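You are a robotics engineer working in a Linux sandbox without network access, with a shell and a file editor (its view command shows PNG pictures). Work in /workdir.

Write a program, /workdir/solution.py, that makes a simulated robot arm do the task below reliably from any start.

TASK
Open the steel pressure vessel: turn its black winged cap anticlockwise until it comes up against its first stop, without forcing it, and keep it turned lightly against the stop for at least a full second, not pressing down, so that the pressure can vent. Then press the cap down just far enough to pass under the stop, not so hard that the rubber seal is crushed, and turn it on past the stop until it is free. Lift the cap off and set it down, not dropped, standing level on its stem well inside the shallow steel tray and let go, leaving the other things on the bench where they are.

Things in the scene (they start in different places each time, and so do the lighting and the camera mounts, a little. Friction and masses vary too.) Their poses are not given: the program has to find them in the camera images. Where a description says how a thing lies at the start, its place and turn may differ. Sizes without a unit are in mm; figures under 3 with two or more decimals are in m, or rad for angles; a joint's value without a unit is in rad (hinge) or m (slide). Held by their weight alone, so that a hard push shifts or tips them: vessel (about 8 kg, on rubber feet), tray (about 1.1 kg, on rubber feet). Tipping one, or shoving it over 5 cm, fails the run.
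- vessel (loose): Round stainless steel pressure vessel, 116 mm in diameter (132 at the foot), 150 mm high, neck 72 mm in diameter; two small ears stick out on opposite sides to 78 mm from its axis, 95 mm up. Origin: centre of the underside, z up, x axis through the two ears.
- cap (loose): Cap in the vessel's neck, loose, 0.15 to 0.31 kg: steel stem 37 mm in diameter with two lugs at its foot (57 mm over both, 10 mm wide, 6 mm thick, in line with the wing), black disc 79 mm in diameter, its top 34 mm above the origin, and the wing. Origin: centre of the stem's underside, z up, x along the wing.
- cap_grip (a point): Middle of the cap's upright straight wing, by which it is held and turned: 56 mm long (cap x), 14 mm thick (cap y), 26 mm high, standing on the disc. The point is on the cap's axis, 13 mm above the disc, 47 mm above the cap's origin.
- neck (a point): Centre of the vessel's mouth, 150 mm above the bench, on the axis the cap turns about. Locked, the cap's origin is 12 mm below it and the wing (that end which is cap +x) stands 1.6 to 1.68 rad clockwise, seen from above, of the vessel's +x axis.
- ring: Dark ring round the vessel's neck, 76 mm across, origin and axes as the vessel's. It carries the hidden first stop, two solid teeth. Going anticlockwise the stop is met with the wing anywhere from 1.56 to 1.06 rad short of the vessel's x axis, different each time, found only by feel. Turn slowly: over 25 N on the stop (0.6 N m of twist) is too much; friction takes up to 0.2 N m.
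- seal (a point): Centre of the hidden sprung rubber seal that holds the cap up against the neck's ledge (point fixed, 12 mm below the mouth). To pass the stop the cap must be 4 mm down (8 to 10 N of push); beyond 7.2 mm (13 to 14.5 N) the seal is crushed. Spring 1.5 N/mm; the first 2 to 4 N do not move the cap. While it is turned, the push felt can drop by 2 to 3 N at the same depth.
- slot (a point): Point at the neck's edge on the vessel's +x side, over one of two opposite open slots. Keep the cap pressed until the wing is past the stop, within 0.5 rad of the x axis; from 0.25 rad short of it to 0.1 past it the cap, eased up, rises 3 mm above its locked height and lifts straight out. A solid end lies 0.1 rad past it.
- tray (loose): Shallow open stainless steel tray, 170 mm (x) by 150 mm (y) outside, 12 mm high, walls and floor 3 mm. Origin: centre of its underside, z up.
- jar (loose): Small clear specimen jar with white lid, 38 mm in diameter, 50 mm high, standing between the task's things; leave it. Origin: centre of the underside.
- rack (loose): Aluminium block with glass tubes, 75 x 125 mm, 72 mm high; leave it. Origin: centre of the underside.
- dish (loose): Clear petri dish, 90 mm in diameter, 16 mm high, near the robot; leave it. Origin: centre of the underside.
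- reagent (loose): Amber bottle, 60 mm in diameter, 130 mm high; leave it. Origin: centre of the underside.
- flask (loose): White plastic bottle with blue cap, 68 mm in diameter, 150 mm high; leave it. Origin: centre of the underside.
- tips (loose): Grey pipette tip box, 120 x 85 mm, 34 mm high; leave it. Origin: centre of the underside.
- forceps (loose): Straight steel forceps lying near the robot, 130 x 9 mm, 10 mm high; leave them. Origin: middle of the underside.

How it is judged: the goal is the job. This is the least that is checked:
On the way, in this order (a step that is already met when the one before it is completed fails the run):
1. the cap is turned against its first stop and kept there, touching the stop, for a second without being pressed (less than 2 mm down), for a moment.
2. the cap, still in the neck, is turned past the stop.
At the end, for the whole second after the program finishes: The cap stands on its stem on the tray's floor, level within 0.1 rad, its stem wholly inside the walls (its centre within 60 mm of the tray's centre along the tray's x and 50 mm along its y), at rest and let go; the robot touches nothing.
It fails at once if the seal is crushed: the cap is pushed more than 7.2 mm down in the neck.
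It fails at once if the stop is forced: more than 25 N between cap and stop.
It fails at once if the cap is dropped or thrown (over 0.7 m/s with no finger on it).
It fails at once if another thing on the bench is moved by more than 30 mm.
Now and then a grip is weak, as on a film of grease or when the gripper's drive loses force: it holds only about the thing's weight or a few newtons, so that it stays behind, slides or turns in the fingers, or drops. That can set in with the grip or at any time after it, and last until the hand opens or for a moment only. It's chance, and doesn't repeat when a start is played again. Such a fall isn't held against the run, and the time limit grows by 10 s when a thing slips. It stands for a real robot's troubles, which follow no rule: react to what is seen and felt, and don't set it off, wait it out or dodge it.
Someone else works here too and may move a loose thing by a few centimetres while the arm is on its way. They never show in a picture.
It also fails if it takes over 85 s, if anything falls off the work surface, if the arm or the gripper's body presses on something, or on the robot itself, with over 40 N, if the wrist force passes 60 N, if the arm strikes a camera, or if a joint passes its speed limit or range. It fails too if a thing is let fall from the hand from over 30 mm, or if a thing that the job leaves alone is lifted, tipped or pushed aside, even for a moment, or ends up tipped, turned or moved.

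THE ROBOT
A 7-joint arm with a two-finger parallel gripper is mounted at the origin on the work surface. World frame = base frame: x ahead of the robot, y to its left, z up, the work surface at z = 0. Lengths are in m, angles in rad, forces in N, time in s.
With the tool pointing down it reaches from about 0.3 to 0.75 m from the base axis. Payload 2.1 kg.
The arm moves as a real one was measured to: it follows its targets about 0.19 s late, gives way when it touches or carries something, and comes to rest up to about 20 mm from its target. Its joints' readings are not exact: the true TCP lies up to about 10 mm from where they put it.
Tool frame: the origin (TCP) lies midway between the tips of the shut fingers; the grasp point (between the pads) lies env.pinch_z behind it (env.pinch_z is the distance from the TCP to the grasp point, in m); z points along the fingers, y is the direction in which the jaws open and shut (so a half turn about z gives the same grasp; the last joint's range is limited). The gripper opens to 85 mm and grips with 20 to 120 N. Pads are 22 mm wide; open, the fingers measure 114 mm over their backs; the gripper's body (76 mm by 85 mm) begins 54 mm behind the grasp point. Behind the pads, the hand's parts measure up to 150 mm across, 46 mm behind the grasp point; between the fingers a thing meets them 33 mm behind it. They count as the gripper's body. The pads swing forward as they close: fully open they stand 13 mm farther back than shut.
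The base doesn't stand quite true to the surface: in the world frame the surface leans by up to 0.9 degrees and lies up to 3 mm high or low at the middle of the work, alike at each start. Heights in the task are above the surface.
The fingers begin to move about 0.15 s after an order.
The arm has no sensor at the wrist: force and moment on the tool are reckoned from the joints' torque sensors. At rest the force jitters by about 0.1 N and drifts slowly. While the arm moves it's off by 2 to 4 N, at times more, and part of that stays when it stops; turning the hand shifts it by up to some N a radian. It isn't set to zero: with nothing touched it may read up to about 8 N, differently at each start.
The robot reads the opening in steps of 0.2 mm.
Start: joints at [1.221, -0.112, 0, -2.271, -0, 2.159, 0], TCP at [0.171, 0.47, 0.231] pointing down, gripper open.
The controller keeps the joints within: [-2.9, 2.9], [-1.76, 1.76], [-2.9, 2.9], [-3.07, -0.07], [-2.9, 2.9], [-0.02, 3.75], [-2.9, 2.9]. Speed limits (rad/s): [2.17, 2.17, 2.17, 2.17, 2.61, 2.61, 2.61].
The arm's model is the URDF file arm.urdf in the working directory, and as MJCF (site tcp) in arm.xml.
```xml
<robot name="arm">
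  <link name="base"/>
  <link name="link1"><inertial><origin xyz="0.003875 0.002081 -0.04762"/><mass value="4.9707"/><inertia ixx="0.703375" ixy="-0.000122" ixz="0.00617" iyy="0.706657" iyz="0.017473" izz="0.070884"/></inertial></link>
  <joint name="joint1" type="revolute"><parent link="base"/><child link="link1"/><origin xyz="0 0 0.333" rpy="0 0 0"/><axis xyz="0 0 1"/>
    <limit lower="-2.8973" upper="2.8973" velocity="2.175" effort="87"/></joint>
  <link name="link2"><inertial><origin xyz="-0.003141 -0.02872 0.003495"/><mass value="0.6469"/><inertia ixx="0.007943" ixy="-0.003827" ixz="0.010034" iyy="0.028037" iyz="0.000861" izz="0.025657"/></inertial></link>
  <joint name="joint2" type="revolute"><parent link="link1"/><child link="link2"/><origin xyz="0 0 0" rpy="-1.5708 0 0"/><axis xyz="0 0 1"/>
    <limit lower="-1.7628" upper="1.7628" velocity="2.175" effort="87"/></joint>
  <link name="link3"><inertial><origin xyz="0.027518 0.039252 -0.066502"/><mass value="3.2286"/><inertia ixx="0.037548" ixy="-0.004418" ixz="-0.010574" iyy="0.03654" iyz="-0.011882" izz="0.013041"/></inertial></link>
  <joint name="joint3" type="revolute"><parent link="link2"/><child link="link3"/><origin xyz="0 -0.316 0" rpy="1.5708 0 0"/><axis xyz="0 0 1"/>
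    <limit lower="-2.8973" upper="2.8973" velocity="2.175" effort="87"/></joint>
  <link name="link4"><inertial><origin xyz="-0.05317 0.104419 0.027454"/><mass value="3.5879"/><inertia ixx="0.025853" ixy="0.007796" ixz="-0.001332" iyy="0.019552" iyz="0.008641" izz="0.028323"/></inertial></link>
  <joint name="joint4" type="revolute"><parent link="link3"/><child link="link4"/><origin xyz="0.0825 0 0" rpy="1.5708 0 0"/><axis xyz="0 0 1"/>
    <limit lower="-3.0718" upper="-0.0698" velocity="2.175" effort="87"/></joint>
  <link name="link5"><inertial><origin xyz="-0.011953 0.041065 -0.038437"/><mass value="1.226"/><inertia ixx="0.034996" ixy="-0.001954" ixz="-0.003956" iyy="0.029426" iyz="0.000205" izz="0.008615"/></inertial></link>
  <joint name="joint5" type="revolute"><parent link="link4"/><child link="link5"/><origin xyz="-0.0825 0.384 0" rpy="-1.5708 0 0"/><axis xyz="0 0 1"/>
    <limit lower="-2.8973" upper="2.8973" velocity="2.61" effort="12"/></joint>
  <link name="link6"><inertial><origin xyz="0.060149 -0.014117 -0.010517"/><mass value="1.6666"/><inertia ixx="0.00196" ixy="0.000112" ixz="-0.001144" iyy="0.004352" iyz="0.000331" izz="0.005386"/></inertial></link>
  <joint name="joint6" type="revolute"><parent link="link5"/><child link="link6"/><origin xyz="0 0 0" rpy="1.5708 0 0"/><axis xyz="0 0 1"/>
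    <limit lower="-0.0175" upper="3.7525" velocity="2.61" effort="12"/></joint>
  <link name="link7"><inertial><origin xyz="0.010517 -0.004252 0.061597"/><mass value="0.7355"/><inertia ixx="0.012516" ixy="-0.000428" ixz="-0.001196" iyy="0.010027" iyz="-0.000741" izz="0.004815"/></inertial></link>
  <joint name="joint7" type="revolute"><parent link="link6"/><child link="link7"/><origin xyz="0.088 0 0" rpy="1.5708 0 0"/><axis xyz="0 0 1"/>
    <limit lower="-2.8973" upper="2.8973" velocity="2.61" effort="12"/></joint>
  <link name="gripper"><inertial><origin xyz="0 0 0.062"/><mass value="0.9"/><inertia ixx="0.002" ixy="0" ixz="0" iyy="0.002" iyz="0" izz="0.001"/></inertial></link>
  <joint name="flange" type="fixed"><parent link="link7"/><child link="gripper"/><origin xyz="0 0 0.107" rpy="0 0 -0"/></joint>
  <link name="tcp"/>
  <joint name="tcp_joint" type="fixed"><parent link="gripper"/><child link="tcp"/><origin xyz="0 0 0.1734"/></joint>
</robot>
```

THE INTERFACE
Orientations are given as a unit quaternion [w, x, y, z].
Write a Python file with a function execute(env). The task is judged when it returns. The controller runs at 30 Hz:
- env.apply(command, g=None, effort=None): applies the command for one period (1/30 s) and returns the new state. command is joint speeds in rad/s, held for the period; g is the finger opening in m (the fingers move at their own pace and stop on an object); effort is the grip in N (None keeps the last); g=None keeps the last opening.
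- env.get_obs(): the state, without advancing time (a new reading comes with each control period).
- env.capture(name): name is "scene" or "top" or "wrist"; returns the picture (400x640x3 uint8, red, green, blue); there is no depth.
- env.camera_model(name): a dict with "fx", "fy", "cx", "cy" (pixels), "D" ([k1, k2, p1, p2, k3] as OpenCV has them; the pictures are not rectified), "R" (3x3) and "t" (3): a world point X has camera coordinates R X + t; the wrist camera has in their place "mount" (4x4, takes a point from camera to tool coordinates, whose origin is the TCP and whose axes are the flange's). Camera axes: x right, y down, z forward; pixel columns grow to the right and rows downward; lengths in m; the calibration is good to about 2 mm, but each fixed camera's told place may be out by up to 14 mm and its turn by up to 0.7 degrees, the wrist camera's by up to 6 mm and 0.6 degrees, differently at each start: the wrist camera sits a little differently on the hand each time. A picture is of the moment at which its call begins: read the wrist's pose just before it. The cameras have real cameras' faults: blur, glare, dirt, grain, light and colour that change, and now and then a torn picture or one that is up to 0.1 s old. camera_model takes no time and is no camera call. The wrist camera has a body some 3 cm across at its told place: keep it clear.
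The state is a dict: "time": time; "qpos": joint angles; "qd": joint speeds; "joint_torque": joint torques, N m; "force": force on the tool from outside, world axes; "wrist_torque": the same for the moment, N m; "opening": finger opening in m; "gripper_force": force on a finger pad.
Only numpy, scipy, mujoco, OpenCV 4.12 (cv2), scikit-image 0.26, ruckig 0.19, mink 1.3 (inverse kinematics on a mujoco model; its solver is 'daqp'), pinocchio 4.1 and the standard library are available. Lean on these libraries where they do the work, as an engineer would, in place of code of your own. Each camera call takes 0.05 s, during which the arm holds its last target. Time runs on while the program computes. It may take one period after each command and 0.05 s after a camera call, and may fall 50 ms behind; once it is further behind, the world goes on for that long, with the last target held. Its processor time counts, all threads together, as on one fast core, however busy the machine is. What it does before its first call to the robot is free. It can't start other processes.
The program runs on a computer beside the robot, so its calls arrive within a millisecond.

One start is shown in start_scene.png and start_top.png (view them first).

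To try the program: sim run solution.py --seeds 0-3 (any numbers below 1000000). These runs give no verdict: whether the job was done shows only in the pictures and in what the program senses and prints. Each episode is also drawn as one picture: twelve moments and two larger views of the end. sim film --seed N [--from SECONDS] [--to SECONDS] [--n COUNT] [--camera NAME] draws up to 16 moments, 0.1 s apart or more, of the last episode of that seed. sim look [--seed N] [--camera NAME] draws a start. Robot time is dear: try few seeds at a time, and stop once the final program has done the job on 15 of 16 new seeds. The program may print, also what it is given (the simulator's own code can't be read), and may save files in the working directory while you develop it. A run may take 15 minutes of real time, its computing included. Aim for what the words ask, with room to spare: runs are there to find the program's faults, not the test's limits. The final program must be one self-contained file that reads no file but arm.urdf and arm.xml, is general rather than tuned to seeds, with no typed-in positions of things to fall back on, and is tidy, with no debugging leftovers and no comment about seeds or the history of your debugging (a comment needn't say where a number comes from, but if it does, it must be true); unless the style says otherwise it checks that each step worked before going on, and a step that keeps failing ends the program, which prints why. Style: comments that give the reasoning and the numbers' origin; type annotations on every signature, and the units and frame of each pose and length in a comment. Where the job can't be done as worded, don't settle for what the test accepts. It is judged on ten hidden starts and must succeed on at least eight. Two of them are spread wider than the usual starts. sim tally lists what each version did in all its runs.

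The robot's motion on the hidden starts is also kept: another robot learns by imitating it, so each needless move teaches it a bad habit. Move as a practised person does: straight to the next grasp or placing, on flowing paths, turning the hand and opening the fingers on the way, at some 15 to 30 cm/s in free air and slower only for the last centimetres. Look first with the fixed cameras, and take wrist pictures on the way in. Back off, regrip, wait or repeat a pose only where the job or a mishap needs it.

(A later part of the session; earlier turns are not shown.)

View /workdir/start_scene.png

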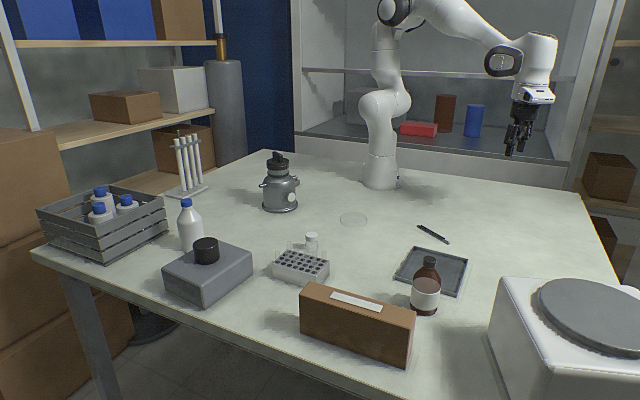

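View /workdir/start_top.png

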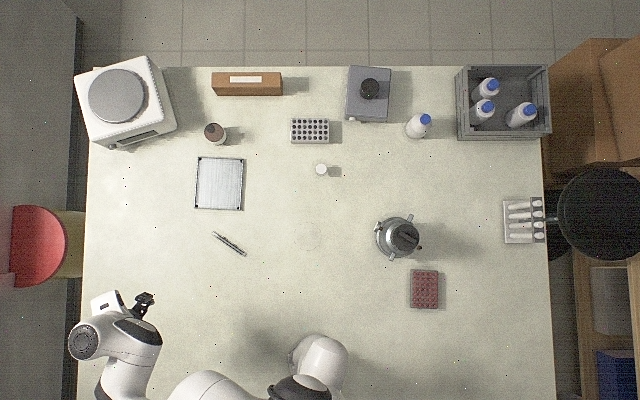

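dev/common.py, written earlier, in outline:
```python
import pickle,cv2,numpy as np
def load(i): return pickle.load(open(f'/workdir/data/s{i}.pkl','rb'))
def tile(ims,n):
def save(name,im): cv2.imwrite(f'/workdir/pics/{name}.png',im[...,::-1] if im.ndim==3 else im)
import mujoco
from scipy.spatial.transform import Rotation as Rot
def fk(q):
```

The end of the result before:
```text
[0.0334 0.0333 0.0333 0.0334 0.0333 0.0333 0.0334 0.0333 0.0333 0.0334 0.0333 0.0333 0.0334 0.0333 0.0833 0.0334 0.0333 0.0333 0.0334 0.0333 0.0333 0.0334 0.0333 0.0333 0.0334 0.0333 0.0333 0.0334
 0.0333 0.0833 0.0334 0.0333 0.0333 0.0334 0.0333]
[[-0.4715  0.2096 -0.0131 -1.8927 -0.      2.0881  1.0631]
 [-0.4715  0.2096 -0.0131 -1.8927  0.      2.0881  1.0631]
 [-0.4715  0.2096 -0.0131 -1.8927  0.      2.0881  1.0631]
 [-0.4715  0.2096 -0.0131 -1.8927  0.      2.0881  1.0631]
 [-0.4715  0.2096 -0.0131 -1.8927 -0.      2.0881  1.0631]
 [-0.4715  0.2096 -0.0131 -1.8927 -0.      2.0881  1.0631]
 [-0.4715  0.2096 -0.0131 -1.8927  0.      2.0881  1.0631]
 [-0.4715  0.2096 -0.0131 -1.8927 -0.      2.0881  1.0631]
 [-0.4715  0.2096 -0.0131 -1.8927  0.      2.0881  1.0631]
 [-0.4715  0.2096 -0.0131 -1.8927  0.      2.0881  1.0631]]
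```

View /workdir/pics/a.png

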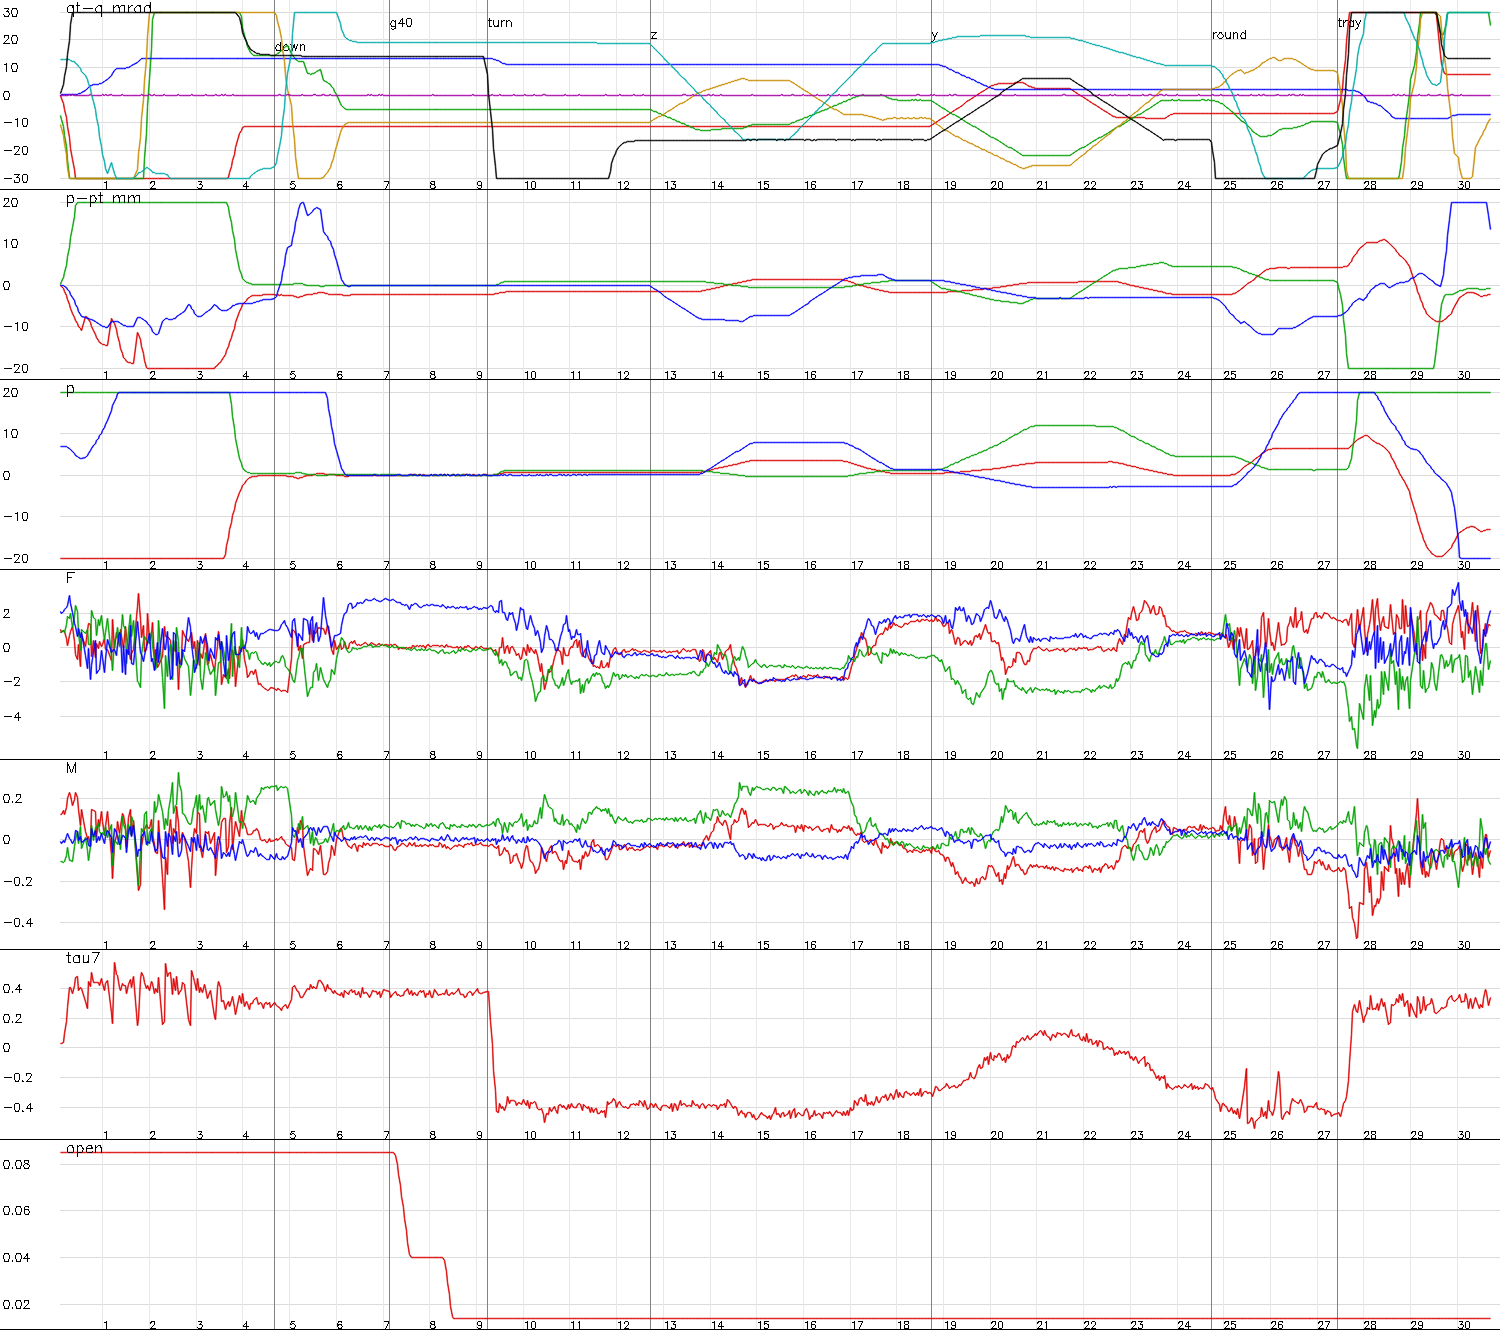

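```bash
cd /workdir; cat > dev/ident.py <<'E'
import sys; sys.path.insert(0,'dev')
from common import *
import common
np.set_printoptions(precision=3,suppress=True,linewidth=200)
for s in (2,3,9):
  L=pickle.load(open(f'data/e{s}.pkl','rb'))['log']; A=lambda k:np.array([l[k] for l in L])
  t=A('time'); q=A('qpos'); qd=A('qd'); qt=A('qt')+(np.array([1.221,-.112,0,-2.271,0,2.159,0])-q[0]); tau=A('joint_torque')
  G=[];Js=[]
  for a,b in zip(q,qd):
    Js.append(fk(a)[2]); common._d.qvel[:]=b; mujoco.mj_forward(common._m,common._d); G.append(common._d.qfrc_bias.copy())
  y=tau-np.array(G); Js=np.array(Js); best=None
  for dl in np.arange(0,3.1,.25):
    e=np.array([np.interp(np.arange(len(t))-dl,np.arange(len(t)),qt[:,j]) for j in range(7)]).T-q
    cols=[]
    for v in (e,-qd):
        for j in range(7): c=np.zeros_like(e); c[:,j]=v[:,j]; cols.append(c)
        for sl in (slice(0,3),slice(3,6)): cols.append(np.einsum('nij,nik,nk->nj',Js[:,sl],Js[:,sl],v))
    for j in range(7): c=np.zeros_like(e); c[:,j]=1; cols.append(c)
    w=np.array([1,1,1,1,3,3,5]); X=np.array([(c*w).ravel() for c in cols]).T; k=np.linalg.lstsq(X,(y*w).ravel(),rcond=None)[0]; r=(X@k-(y*w).ravel()).std()
    if best is None or r<best[0]: best=(r,dl,k,((X[:,:18]@k[:18]).reshape(-1,7)/w))
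  print(s,best[:2],'\nK',best[2][:9],'\nD',best[2][9:18],'\nb',best[2][18:])
  u=best[3]; v=np.gradient(q,t,axis=0)
  for lo,hi in((.004,.05),(.05,.2),(.2,2)):
    print(lo,np.array([[np.median(u[m,j]) if (m:=(sg*v[:,j]>lo)&(sg*v[:,j]<hi)).any() else np.nan for j in range(7)] for sg in(1,-1)]).ravel())
print(q[230:260].std(0)*1e3,qd[230:260].std(0))
E
python3 dev/ident.py
```

```text
2 (np.float64(0.5818530493823251), np.float64(2.25)) 
K [  61.49    46.634  102.559   44.828 -463.781   18.02    11.158  276.181   13.303] 
D [  7.042   6.26  -21.243   8.435  -5.87    1.416   1.281  19.751   1.609] 
b [-0.426 -1.058 -0.737  1.255  0.063  0.033  0.036]
0.004 [ 0.908 -1.232  1.306  2.393    nan  1.172  0.323 -0.529 -2.98  -0.199  1.029    nan -0.138 -0.395]
0.05 [   nan -0.794    nan  2.994    nan  1.161  0.329 -0.706 -2.692    nan  1.039    nan  0.155 -0.412]
0.2 [   nan -0.971    nan  3.344    nan  1.13   0.404 -0.986    nan    nan    nan    nan    nan -0.422]
3 (np.float64(0.7487546886899976), np.float64(1.75)) 
K [ 62.019  53.397  31.955  54.779 494.911  16.089  13.492 279.283   9.336] 
D [  6.662   9.647 -61.102  12.496  -0.84    2.084   1.842  27.508   1.21 ] 
b [ 0.876  0.155  0.795 -0.157  0.132 -0.147  0.008]
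0.004 [ 0.641 -1.324  1.071  2.342    nan  1.03   0.308 -0.816 -3.144 -1.098  0.732    nan -0.139 -0.376]
0.05 [ 2.692 -1.247    nan  3.271    nan  0.877  0.36  -1.075 -3.019    nan  0.987    nan  0.189 -0.395]
0.2 [ 1.428 -0.95     nan  3.064    nan  0.88   0.392 -1.973 -3.315    nan  0.134    nan    nan -0.427]
9 (np.float64(0.7158894710276473), np.float64(1.75)) 
K [  35.583   45.199   48.122   41.701 7762.413   21.974    8.197  244.43    11.032] 
D [  2.765   6.823 -75.581   8.698   8.598   3.119   1.122  19.75    1.394] 
b [ 0.59  -0.473  0.449  1.57   0.387  0.32   0.418]
0.004 [ 0.773 -0.692  2.268  2.032    nan  1.095  0.253 -0.462 -2.648 -1.287  0.641    nan -0.267 -0.301]
0.05 [ 1.304 -0.811    nan  2.886    nan  1.044  0.27  -0.999 -2.902    nan  0.343    nan -0.078 -0.285]
0.2 [ 2.047 -0.359    nan  3.056    nan  0.899  0.34  -2.151 -2.893    nan -0.147    nan    nan -0.481]
[0.006 0.006 0.023 0.007 0.007 0.006 0.24 ] [0.002 0.002 0.002 0.001 0.002 0.001 0.015]
```

```bash
cd /workdir; cat > dev/ident2.py <<'E'
import sys; sys.path.insert(0,'dev')
from common import *
import common
np.set_printoptions(precision=3,suppress=True,linewidth=200)
Kq=np.diag([40,30,50,25,35,25,10.]);Dq=np.diag([4,6,5,5,3,2,1.]);Kx=np.diag([400]*3+[15.]*3);Dx=np.diag([37]*3+[2.]*3)
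s=3
L=pickle.load(open(f'data/e{s}.pkl','rb'))['log']; A=lambda k:np.array([l[k] for l in L])
t=A('time'); q=A('qpos'); qd=A('qd'); qt=A('qt'); tau=A('joint_torque')
e=np.array([np.interp(np.arange(len(t))-1,np.arange(len(t)),qt[:,j]) for j in range(7)]).T-q
U=[];Y=[]
for a,b,c,d in zip(q,qd,e,tau):
    J=fk(a)[2]; common._d.qvel[:]=b; mujoco.mj_forward(common._m,common._d); Y.append(d-common._d.qfrc_bias)
    U.append((Kq+J.T@Kx@J)@c-(Dq+J.T@Dx@J)@b)
U=np.array(U);Y=np.array(Y)
save('a',plot(t,[(f'j{j+1} model,meas,vel',np.c_[U[:,j],Y[:,j],np.tanh(qd[:,j]/.02)*.5]) for j in range(7)],list(A('tag'))))
print(np.c_[t,qt[:,6],q[:,6],qd[:,6],tau[:,6]][255:275]); print(q[:4]); print(pickle.load(open(f'data/e{s}.pkl','rb'))['pics'][0][2])
E
python3 dev/ident2.py
```

View /workdir/pics/a.png

```text
[[ 9.333  1.05   1.063  0.002  0.024]
 [ 9.367  1.044  1.063 -0.    -0.15 ]
 [ 9.4    1.037  1.063  0.001 -0.289]
 [ 9.433  1.03   1.063 -0.012 -0.43 ]
 [ 9.467  1.024  1.062 -0.049 -0.437]
 [ 9.5    1.017  1.06  -0.084 -0.376]
 [ 9.533  1.01   1.056 -0.114 -0.409]
 [ 9.567  1.004  1.052 -0.138 -0.396]
 [ 9.6    0.997  1.048 -0.152 -0.421]
 [ 9.633  0.99   1.042 -0.163 -0.383]
 [ 9.667  0.984  1.037 -0.173 -0.331]
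 [ 9.7    0.977  1.031 -0.18  -0.377]
 [ 9.733  0.97   1.025 -0.186 -0.356]
 [ 9.767  0.964  1.018 -0.191 -0.357]
 [ 9.8    0.957  1.012 -0.193 -0.353]
 [ 9.833  0.95   1.006 -0.193 -0.359]
 [ 9.867  0.944  0.999 -0.195 -0.388]
 [ 9.9    0.937  0.993 -0.197 -0.367]
 [ 9.933  0.93   0.986 -0.196 -0.376]
 [ 9.967  0.924  0.979 -0.2   -0.383]]
[[ 1.221 -0.107 -0.    -2.275  0.     2.159 -0.   ]
 [ 1.221 -0.107 -0.    -2.275  0.     2.159 -0.   ]
 [ 1.221 -0.107 -0.    -2.275  0.     2.159  0.   ]
 [ 1.221 -0.107 -0.    -2.275 -0.     2.159 -0.   ]]
{'time': 0.0, 'qpos': array([ 1.221, -0.107, -0.   , -2.275,  0.   ,  2.159,  0.   ]), 'qd': array([ 0.   ,  0.002, -0.001, -0.001,  0.   , -0.002,  0.   ]), 'joint_torque': array([  0.291, -26.218,   0.148,  22.183,   0.658,   2.319,   0.042]), 'force': array([1.131, 0.954, 1.978]), 'wrist_torque': array([ 0.125, -0.12 , -0.024]), 'gripper_force': 0.0, 'opening': 0.085332}
```

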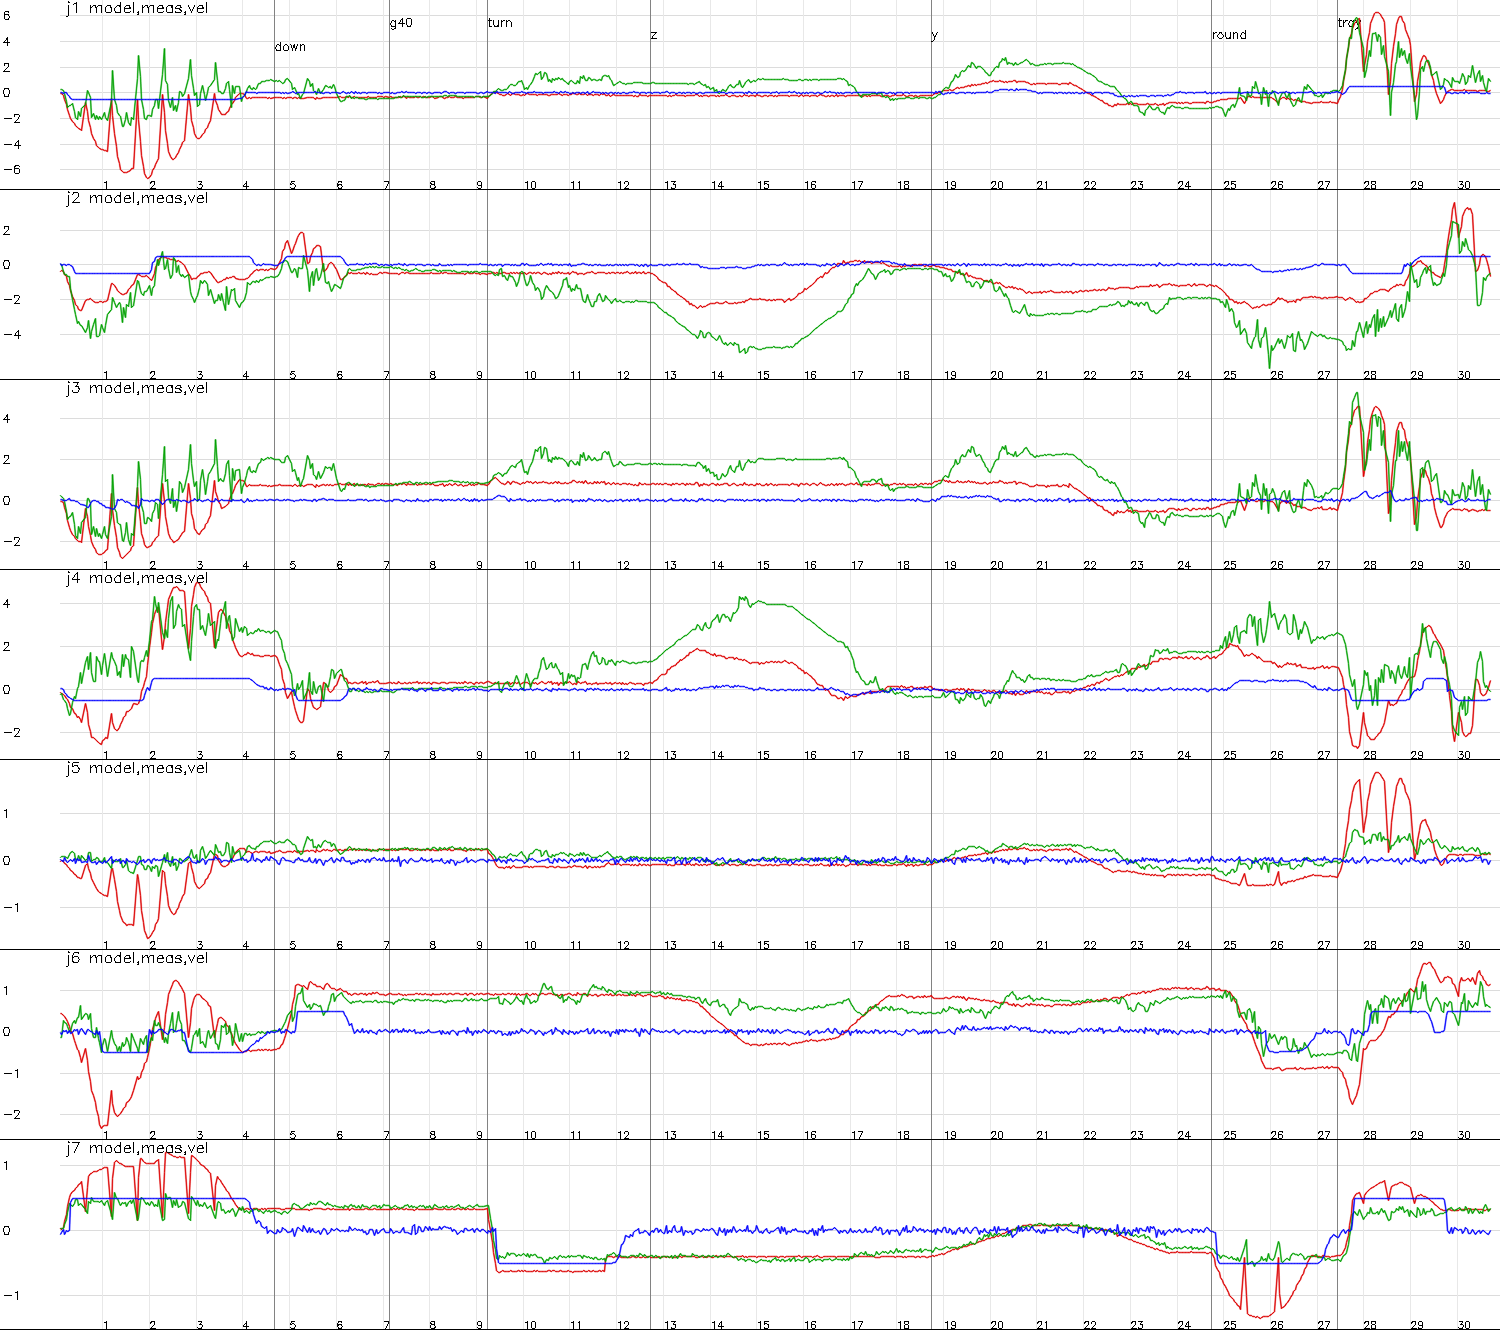

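```bash
cd /workdir; sed -i "s/y=tau-np.array(G); Js=np.array(Js)/Js=np.array(Js); y=tau-np.array(G)+np.einsum('nij,ni->nj',Js,np.c_[A('force'),A('wrist_torque')+SG*np.cross([0,0,.1734],A('force'))])/; s/qt=A('qt')+(.*-q\[0\]);/qt=A('qt');/; s/^import common/import common; SG=float(sys.argv[1])/" dev/ident.py; for s in 0 .5 1; do echo SG $s; python3 dev/ident.py $s | grep -v '^0\.'; done;  python3 dev/ident.py 1
```

```text
SG 0
2 (np.float64(0.39281253988275755), np.float64(2.0)) 
K [ 66.936  53.802  72.364  33.117 284.337  25.153  10.555 163.322  12.231] 
D [  7.723   8.28  -21.736   6.517   3.006   2.861   1.435  11.063   1.387] 
b [ 0.121 -1.199 -0.086  1.163  0.234  0.07   0.018]
3 (np.float64(0.46523631321227626), np.float64(1.75)) 
K [ 48.63   57.524  43.627  32.066 731.186  23.789  12.401 138.256  10.855] 
D [  5.35   10.66  -42.407   6.675   4.043   2.653   1.649  12.845   1.441] 
b [ 0.165 -1.577  0.091  1.561 -0.123  0.397  0.029]
9 (np.float64(0.6053109102034449), np.float64(1.75)) 
K [  53.363   54.077   25.818   33.497 7370.218   19.205    6.57    67.673   12.481] 
D [  5.593   8.834 -42.992   5.926  11.639   1.96    0.944   6.365   1.494] 
b [ 0.257 -0.78   0.224  0.921 -0.106 -0.291  0.074]
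[0.006 0.006 0.023 0.007 0.007 0.006 0.24 ] [0.002 0.002 0.002 0.001 0.002 0.001 0.015]
SG .5
2 (np.float64(0.31500837841659607), np.float64(2.0)) 
K [ 62.367  52.292  70.324  33.181  96.218  24.251  11.377 178.76   11.374] 
D [  7.054   8.049 -25.133   6.505   1.815   2.741   1.494  12.988   1.323] 
b [ 0.105 -1.338 -0.081  1.294  0.164  0.22   0.019]
3 (np.float64(0.37594098080801724), np.float64(1.75)) 
K [ 46.34   53.84   44.034  33.46  567.66   22.914  12.523 156.779  10.728] 
D [  5.148   9.93  -41.858   7.081   2.823   2.596   1.664  14.546   1.427] 
b [ 0.148 -1.528  0.102  1.493 -0.05   0.345  0.029]
9 (np.float64(0.45417424293042247), np.float64(1.75)) 
K [  47.158   50.172   34.116   33.569 5449.53    20.985    7.871  103.766   11.18 ] 
D [  5.164   8.362 -35.467   6.318   7.995   2.311   1.065   8.639   1.372] 
b [ 0.193 -1.072  0.161  1.192 -0.011  0.017  0.073]
[0.006 0.006 0.023 0.007 0.007 0.006 0.24 ] [0.002 0.002 0.002 0.001 0.002 0.001 0.015]
SG 1
2 (np.float64(0.2758937898860236), np.float64(2.0)) 
K [ 57.798  50.782  68.284  33.244 -91.902  23.35   12.199 194.198  10.518] 
D [  6.385   7.818 -28.531   6.493   0.624   2.62    1.553  14.913   1.259] 
b [ 0.089 -1.477 -0.077  1.425  0.095  0.37   0.02 ]
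3 (np.float64(0.3248537653279093), np.float64(1.75)) 
K [ 44.05   50.157  44.44   34.853 404.134  22.039  12.646 175.302  10.602] 
D [  4.947   9.2   -41.309   7.487   1.602   2.54    1.678  16.246   1.412] 
b [ 0.131 -1.48   0.113  1.424  0.024  0.293  0.028]
9 (np.float64(0.34541904004969853), np.float64(1.75)) 
K [  40.953   46.266   42.413   33.641 3528.842   22.765    9.172  139.858    9.878] 
D [  4.736   7.889 -27.942   6.71    4.351   2.661   1.186  10.914   1.249] 
b [ 0.13  -1.364  0.098  1.464  0.085  0.325  0.072]
[0.006 0.006 0.023 0.007 0.007 0.006 0.24 ] [0.002 0.002 0.002 0.001 0.002 0.001 0.015]
2 (np.float64(0.2758937898860236), np.float64(2.0)) 
K [ 57.798  50.782  68.284  33.244 -91.902  23.35   12.199 194.198  10.518] 
D [  6.385   7.818 -28.531   6.493   0.624   2.62    1.553  14.913   1.259] 
b [ 0.089 -1.477 -0.077  1.425  0.095  0.37   0.02 ]
0.004 [ 0.713  0.035  1.014  0.831    nan  0.742  0.299 -0.45  -1.451 -0.458 -0.134    nan -0.673 -0.365]
0.05 [   nan  0.469    nan  1.339    nan  0.702  0.3   -0.722 -1.437    nan -0.132    nan -0.472 -0.394]
0.2 [   nan  0.481    nan  1.574    nan  0.615  0.456 -1.107    nan    nan    nan    nan    nan -0.393]
3 (np.float64(0.3248537653279093), np.float64(1.75)) 
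K [ 44.05   50.157  44.44   34.853 404.134  22.039  12.646 175.302  10.602] 
D [  4.947   9.2   -41.309   7.487   1.602   2.54    1.678  16.246   1.412] 
b [ 0.131 -1.48   0.113  1.424  0.024  0.293  0.028]
0.004 [ 0.422 -0.051  0.936  0.697    nan  0.691  0.312 -0.515 -1.317 -0.788 -0.272    nan -0.701 -0.379]
0.05 [ 1.783  0.025    nan  1.402    nan  0.632  0.372 -0.81  -1.605    nan -0.251    nan -0.528 -0.405]
0.2 [ 0.926  0.241    nan  1.426    nan  0.666  0.391 -1.385 -1.902    nan -0.795    nan    nan -0.442]
9 (np.float64(0.34541904004969853), np.float64(1.75)) 
K [  40.953   46.266   42.413   33.641 3528.842   22.765    9.172  139.858    9.878] 
D [  4.736   7.889 -27.942   6.71    4.351   2.661   1.186  10.914   1.249] 
b [ 0.13  -1.364  0.098  1.464  0.085  0.325  0.072]
0.004 [ 0.584  0.317  1.077  0.599    nan  0.654  0.253 -0.444 -1.102 -0.638 -0.284    nan -0.637 -0.299]
0.05 [ 0.813  0.183    nan  1.249    nan  0.657  0.282 -0.75  -1.644    nan -0.472    nan -0.559 -0.286]
0.2 [ 0.926  0.448    nan  1.416    nan  0.621  0.362 -1.279 -1.641    nan -0.84     nan    nan -0.525]
[0.006 0.006 0.023 0.007 0.007 0.006 0.24 ] [0.002 0.002 0.002 0.001 0.002 0.001 0.015]
```

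```bash
cd /workdir; for s in 1.3 1.62; do echo SG $s; python3 dev/ident.py $s | grep -v '^0\.'; done
cat > dev/ident3.py <<'E'
import sys; sys.path.insert(0,'dev')
from common import *
import common
np.set_printoptions(precision=2,suppress=True,linewidth=200)
for s in (2,3):
  L=pickle.load(open(f'data/e{s}.pkl','rb'))['log']; A=lambda k:np.array([l[k] for l in L])
  t=A('time'); q=A('qpos'); qd=A('qd'); qt=A('qt'); tau=A('joint_torque')
  G=[];Js=[]
  for a,b in zip(q,qd):
    Js.append(fk(a)[2]); common._d.qvel[:]=b; mujoco.mj_forward(common._m,common._d); G.append(common._d.qfrc_bias.copy())
  Js=np.array(Js); y=tau-np.array(G)+np.einsum('nij,ni->nj',Js,np.c_[A('force'),A('wrist_torque')+np.cross([0,0,.1734],A('force'))])
  e=np.array([np.interp(np.arange(len(t))-1.8,np.arange(len(t)),qt[:,j]) for j in range(7)]).T-q
  m=(t>6.5)&(t<24.5); J=Js[m][0]
  print(np.diag([40,30,50,25,35,25,10.])+J.T@np.diag([400]*3+[15.]*3)@J)
  for j in range(7):
    X=np.c_[e[m][:,j],-qd[m][:,j],np.ones(m.sum())]; k=np.linalg.lstsq(X,y[m,j],rcond=None)[0]
    X2=np.c_[e[m][:,[0,1,2,3,5,6]],-qd[m][:,j],np.ones(m.sum())]; k2=np.linalg.lstsq(X2,y[m,j],rcond=None)[0]
    print(j+1,k,(X@k-y[m,j]).std().round(3),k2,(X2@k2-y[m,j]).std().round(3))
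Kq=np.diag([40,30,50,25,35,25,10.]);Dq=np.diag([4,6,5,5,3,2,1.]);Kx=np.diag([400]*3+[15.]*3);Dx=np.diag([37]*3+[2.]*3)
U=np.array([(Kq+J.T@Kx@J)@c-(Dq+J.T@Dx@J)@b for J,c,b in zip(Js,e,qd)])
save('a',plot(t,[(f'j{j+1} model,meas,vel',np.c_[U[:,j],y[:,j],np.tanh(qd[:,j]/.02)*.5]) for j in range(7)],list(A('tag'))))
E
python3 dev/ident3.py
```

View /workdir/pics/a.png

```text
SG 1.3
2 (np.float64(0.27854933989620195), np.float64(2.0)) 
K [  55.057   49.876   67.06    33.283 -204.774   22.809   12.692  203.461   10.004] 
D [  5.984   7.679 -30.569   6.486  -0.091   2.548   1.588  16.067   1.221] 
b [ 0.08  -1.56  -0.074  1.503  0.053  0.459  0.021]
3 (np.float64(0.3208091697363284), np.float64(1.75)) 
K [ 42.676  47.947  44.684  35.689 306.018  21.514  12.719 186.416  10.526] 
D [  4.826   8.762 -40.98    7.731   0.87    2.506   1.686  17.267   1.403] 
b [ 0.121 -1.451  0.12   1.383  0.068  0.262  0.028]
9 (np.float64(0.31977894798256323), np.float64(1.75)) 
K [  37.23    43.922   47.391   33.684 2376.43    23.833    9.952  161.513    9.097] 
D [  4.478   7.606 -23.427   6.946   2.165   2.872   1.259  12.278   1.175] 
b [ 0.092 -1.539  0.06   1.626  0.142  0.509  0.072]
[0.006 0.006 0.023 0.007 0.007 0.006 0.24 ] [0.002 0.002 0.002 0.001 0.002 0.001 0.015]
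SG 1.62
2 (np.float64(0.3030534323497863), np.float64(2.0)) 
K [  52.132   48.91    65.755   33.324 -325.17    22.232   13.218  213.341    9.456] 
D [  5.556   7.531 -32.744   6.478  -0.853   2.471   1.626  17.299   1.18 ] 
b [ 0.07  -1.649 -0.071  1.587  0.009  0.555  0.022]
3 (np.float64(0.3401937773395578), np.float64(1.75)) 
K [ 41.21   45.589  44.944  36.581 201.361  20.954  12.798 198.271  10.445] 
D [  4.697   8.295 -40.629   7.991   0.089   2.47    1.695  18.355   1.394] 
b [ 0.11  -1.42   0.127  1.339  0.115  0.229  0.027]
9 (np.float64(0.33630121034800986), np.float64(1.75)) 
K [  33.259   41.423   52.701   33.73  1147.19    24.972   10.785  184.612    8.264] 
D [  4.204   7.303 -18.612   7.197  -0.167   3.096   1.337  13.734   1.097] 
b [ 0.051 -1.725  0.02   1.8    0.203  0.706  0.071]
[0.006 0.006 0.023 0.007 0.007 0.006 0.24 ] [0.002 0.002 0.002 0.001 0.002 0.001 0.015]
[[ 184.94   -0.16  146.93    0.09   35.91    0.03  -15.  ]
 [  -0.16  180.06   -0.07 -137.03   -0.1   -46.88   -0.01]
 [ 146.93   -0.07  199.14   -0.     38.09   -0.    -14.93]
 [   0.09 -137.03   -0.    191.67   -0.     77.26   -0.  ]
 [  35.91   -0.1    38.09   -0.     64.86   -0.      7.86]
 [   0.03  -46.88   -0.     77.26   -0.     74.55   -0.  ]
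 [ -15.     -0.01  -14.93   -0.      7.86   -0.     25.  ]]
1 [ 95.74 -21.8    0.43] 0.219 [166.28   5.47 118.29  -4.41  -8.58  -8.7   11.22   0.12] 0.08
2 [ 59.87 -64.26  -1.75] 0.422 [   0.12  166.88   -1.53 -103.5   -27.76   -0.14   13.63   -1.38] 0.046
3 [ 27.87 -33.25   0.36] 0.343 [113.27   6.92 160.45  -2.99  -8.    -8.48  -0.65   0.14] 0.08
4 [ 58.26 -45.44   1.87] 0.265 [   0.06 -102.11    0.2   136.95   37.34    0.12   10.15    1.39] 0.044
5 [-53.71   0.09   0.06] 0.088 [ 1.62 -2.6  11.15  5.78  4.76  4.12  1.62  0.01] 0.038
6 [ 25.5  -11.86   0.63] 0.12 [ -1.83 -29.71   1.58  39.56  48.39   0.28  -0.28   0.38] 0.022
7 [23.84  3.2   0.01] 0.042 [-11.62  -0.51 -14.45  -0.73  -0.09  25.04   3.37   0.05] 0.019
[[ 200.58   -0.36  162.74    0.39   40.71    0.13  -15.  ]
 [  -0.36  195.67    0.05 -143.57   -0.17  -48.01   -0.04]
 [ 162.74    0.05  215.61   -0.     44.4    -0.    -14.71]
 [   0.39 -143.57   -0.    189.13    0.     75.98   -0.  ]
 [  40.71   -0.17   44.4     0.     66.04   -0.      7.42]
 [   0.13  -48.01   -0.     75.98   -0.     74.55   -0.  ]
 [ -15.     -0.04  -14.71   -0.      7.42   -0.     25.  ]]
1 [ 58.68 -46.51   0.4 ] 0.218 [176.53   6.65 124.8   -6.69  -9.25  -7.38   9.88   0.32] 0.07
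2 [ 89.03 -67.38  -1.52] 0.432 [  -3.9   178.66    0.99 -109.84  -27.75    0.36   14.29   -1.47] 0.05
3 [ 57.56 -24.53   0.17] 0.293 [124.09   5.47 164.56  -6.06  -8.24  -6.79   4.45   0.32] 0.07
4 [ 49.56 -42.62   1.88] 0.324 [   1.64 -107.79   -2.88  136.24   36.61   -0.16   10.36    1.31] 0.045
5 [-737.1     1.22   -0.02] 0.098 [ 0.59 -5.6  11.48  1.1   3.8   4.2   1.81 -0.14] 0.042
6 [25.18  2.63  0.44] 0.099 [ -1.95 -30.72  -2.08  38.79  47.93   0.14   0.87   0.25] 0.023
7 [23.35  3.1   0.02] 0.034 [-10.86   0.35 -10.69   0.52   0.42  24.71   3.3    0.03] 0.02
```

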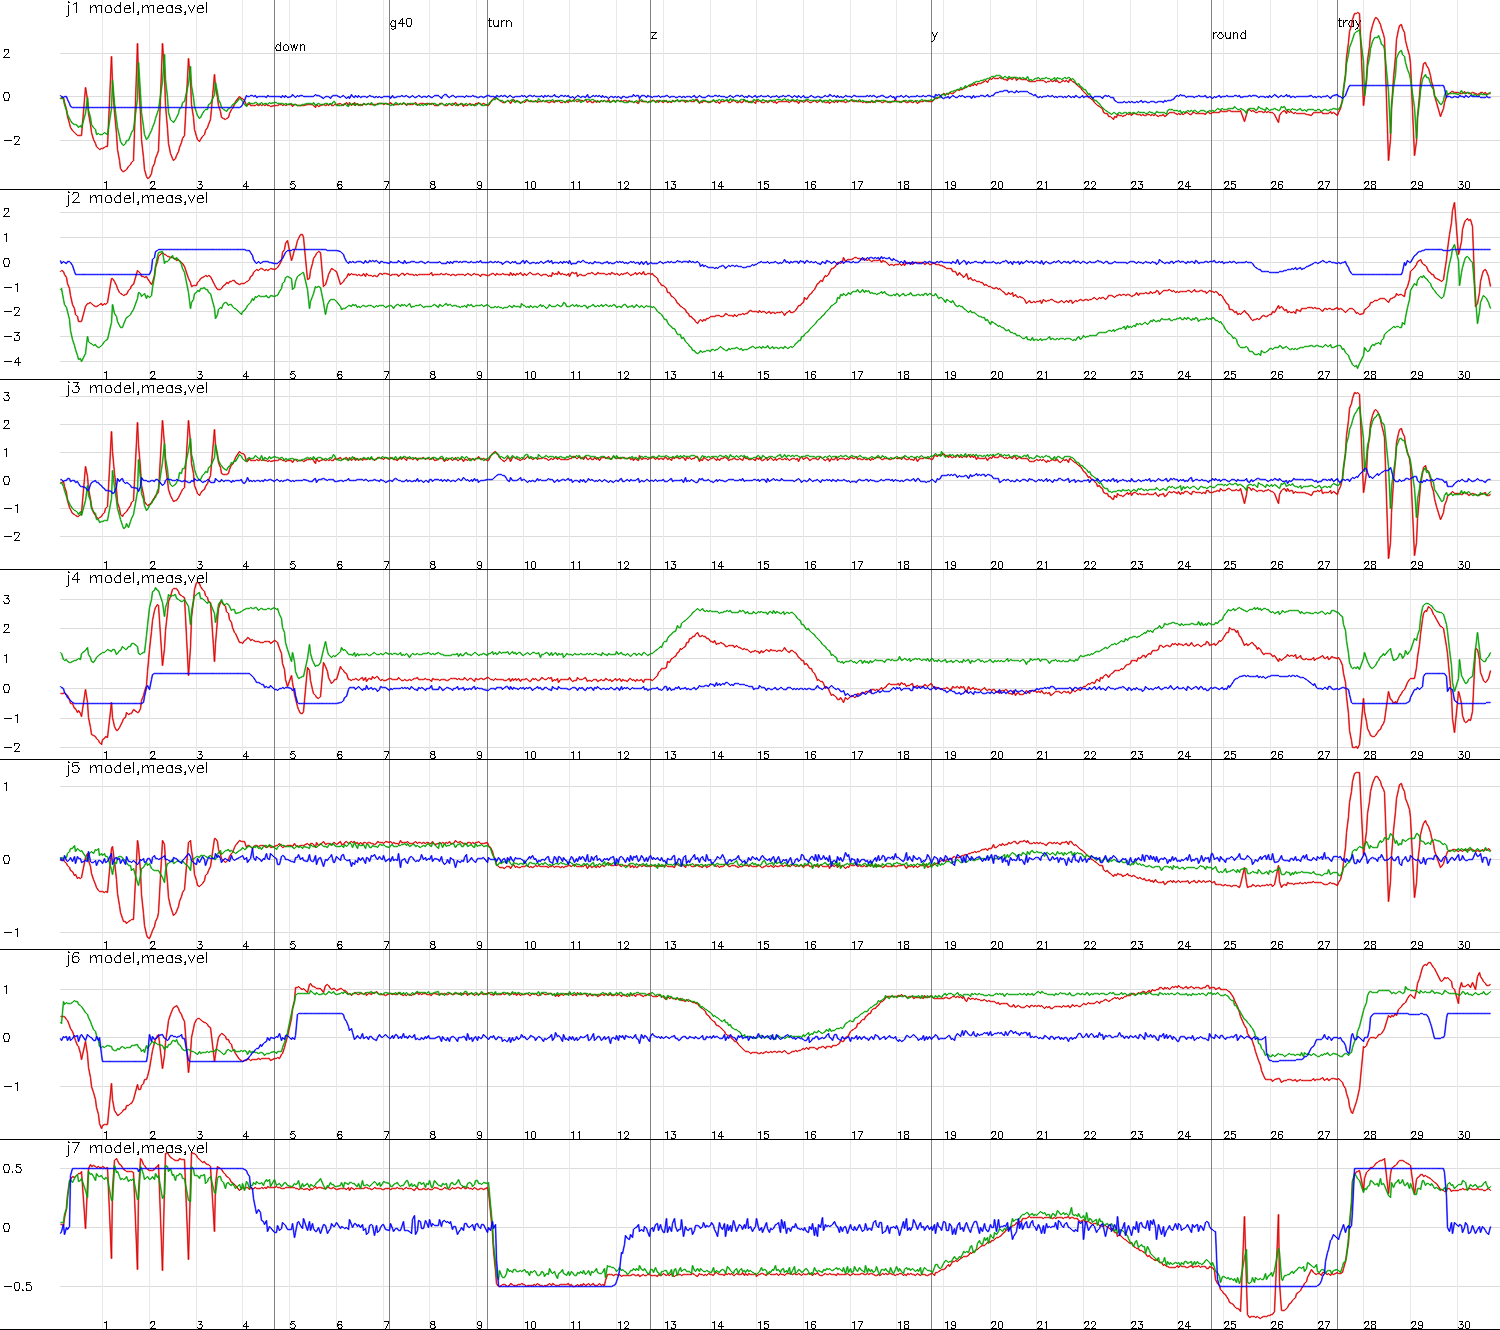

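```bash
cd /workdir; python3 - <<'E'
s=open('dev/ident.py').read()
s=s.replace("; best=None","; best=None\n  for J,a in zip(Js,q): J[:3]+=np.cross(J[3:].T,-.1734*fk(a)[1][:,2]).T")
s=s.replace("    w=np.array([1,1","    cols.append(Js[:,2]*9.81)\n    w=np.array([1,1").replace("np.arange(0,3.1,.25)","np.arange(0,3.1,.25)")
open('dev/ident.py','w').write(s)
E
python3 dev/ident.py 1
```

```text
2 (np.float64(0.1974407347859831), np.float64(2.0)) 
K [  12.868   29.909   58.248   23.682 -113.342   27.801   10.161  350.882   12.817] 
D [  2.187   5.767 -19.43    5.398  -1.937   3.041   1.241  28.747   1.602] 
b [-0.124  0.634 -0.011 -0.238  0.091  0.083  0.027  0.359]
0.004 [ 0.857  0.072  1.134  1.29     nan  0.642  0.302 -0.367 -1.927 -0.475 -0.227    nan -0.607 -0.369]
0.05 [   nan  0.218    nan  1.487    nan  0.667  0.302 -0.483 -1.803    nan -0.304    nan -0.586 -0.4  ]
0.2 [   nan  0.121    nan  1.498    nan  0.57   0.45  -0.881    nan    nan    nan    nan    nan -0.406]
3 (np.float64(0.19514361968854343), np.float64(2.0)) 
K [ 20.136  33.225  60.118  25.017 112.028  25.769  11.631 333.227  12.21 ] 
D [  2.754   7.372 -20.46    5.907  -0.065   2.415   1.443  25.736   1.53 ] 
b [-0.02   0.58   0.056 -0.226  0.022 -0.008  0.031  0.339]
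0.004 [ 0.631  0.087  0.963  1.208    nan  0.604  0.321 -0.64  -1.909 -0.852 -0.293    nan -0.612 -0.388]
0.05 [ 2.25   0.208    nan  1.369    nan  0.644  0.35  -0.663 -1.709    nan -0.324    nan -0.59  -0.414]
0.2 [ 1.179 -0.008    nan  1.558    nan  0.639  0.388 -1.254 -1.982    nan -0.304    nan    nan -0.46 ]
9 (np.float64(0.23671141121988687), np.float64(2.0)) 
K [ 17.344  34.939  65.491  24.801 854.065  26.893   9.537 296.565  10.539] 
D [ 2.623  7.378 -6.418  5.67   0.412  2.551  1.112 21.027  1.303] 
b [-0.077  0.486 -0.073 -0.121  0.061  0.036  0.069  0.327]
0.004 [ 0.654  0.186  1.637  1.143    nan  0.643  0.268 -0.299 -1.753 -0.69  -0.265    nan -0.609 -0.318]
0.05 [ 1.046  0.187    nan  1.208    nan  0.671  0.296 -0.547 -1.857    nan -0.374    nan -0.59  -0.31 ]
0.2 [ 1.187  0.093    nan  1.526    nan  0.643  0.364 -1.107 -1.8      nan -0.283    nan    nan -0.51 ]
[0.006 0.006 0.023 0.007 0.007 0.006 0.24 ] [0.002 0.002 0.002 0.001 0.002 0.001 0.015]
```

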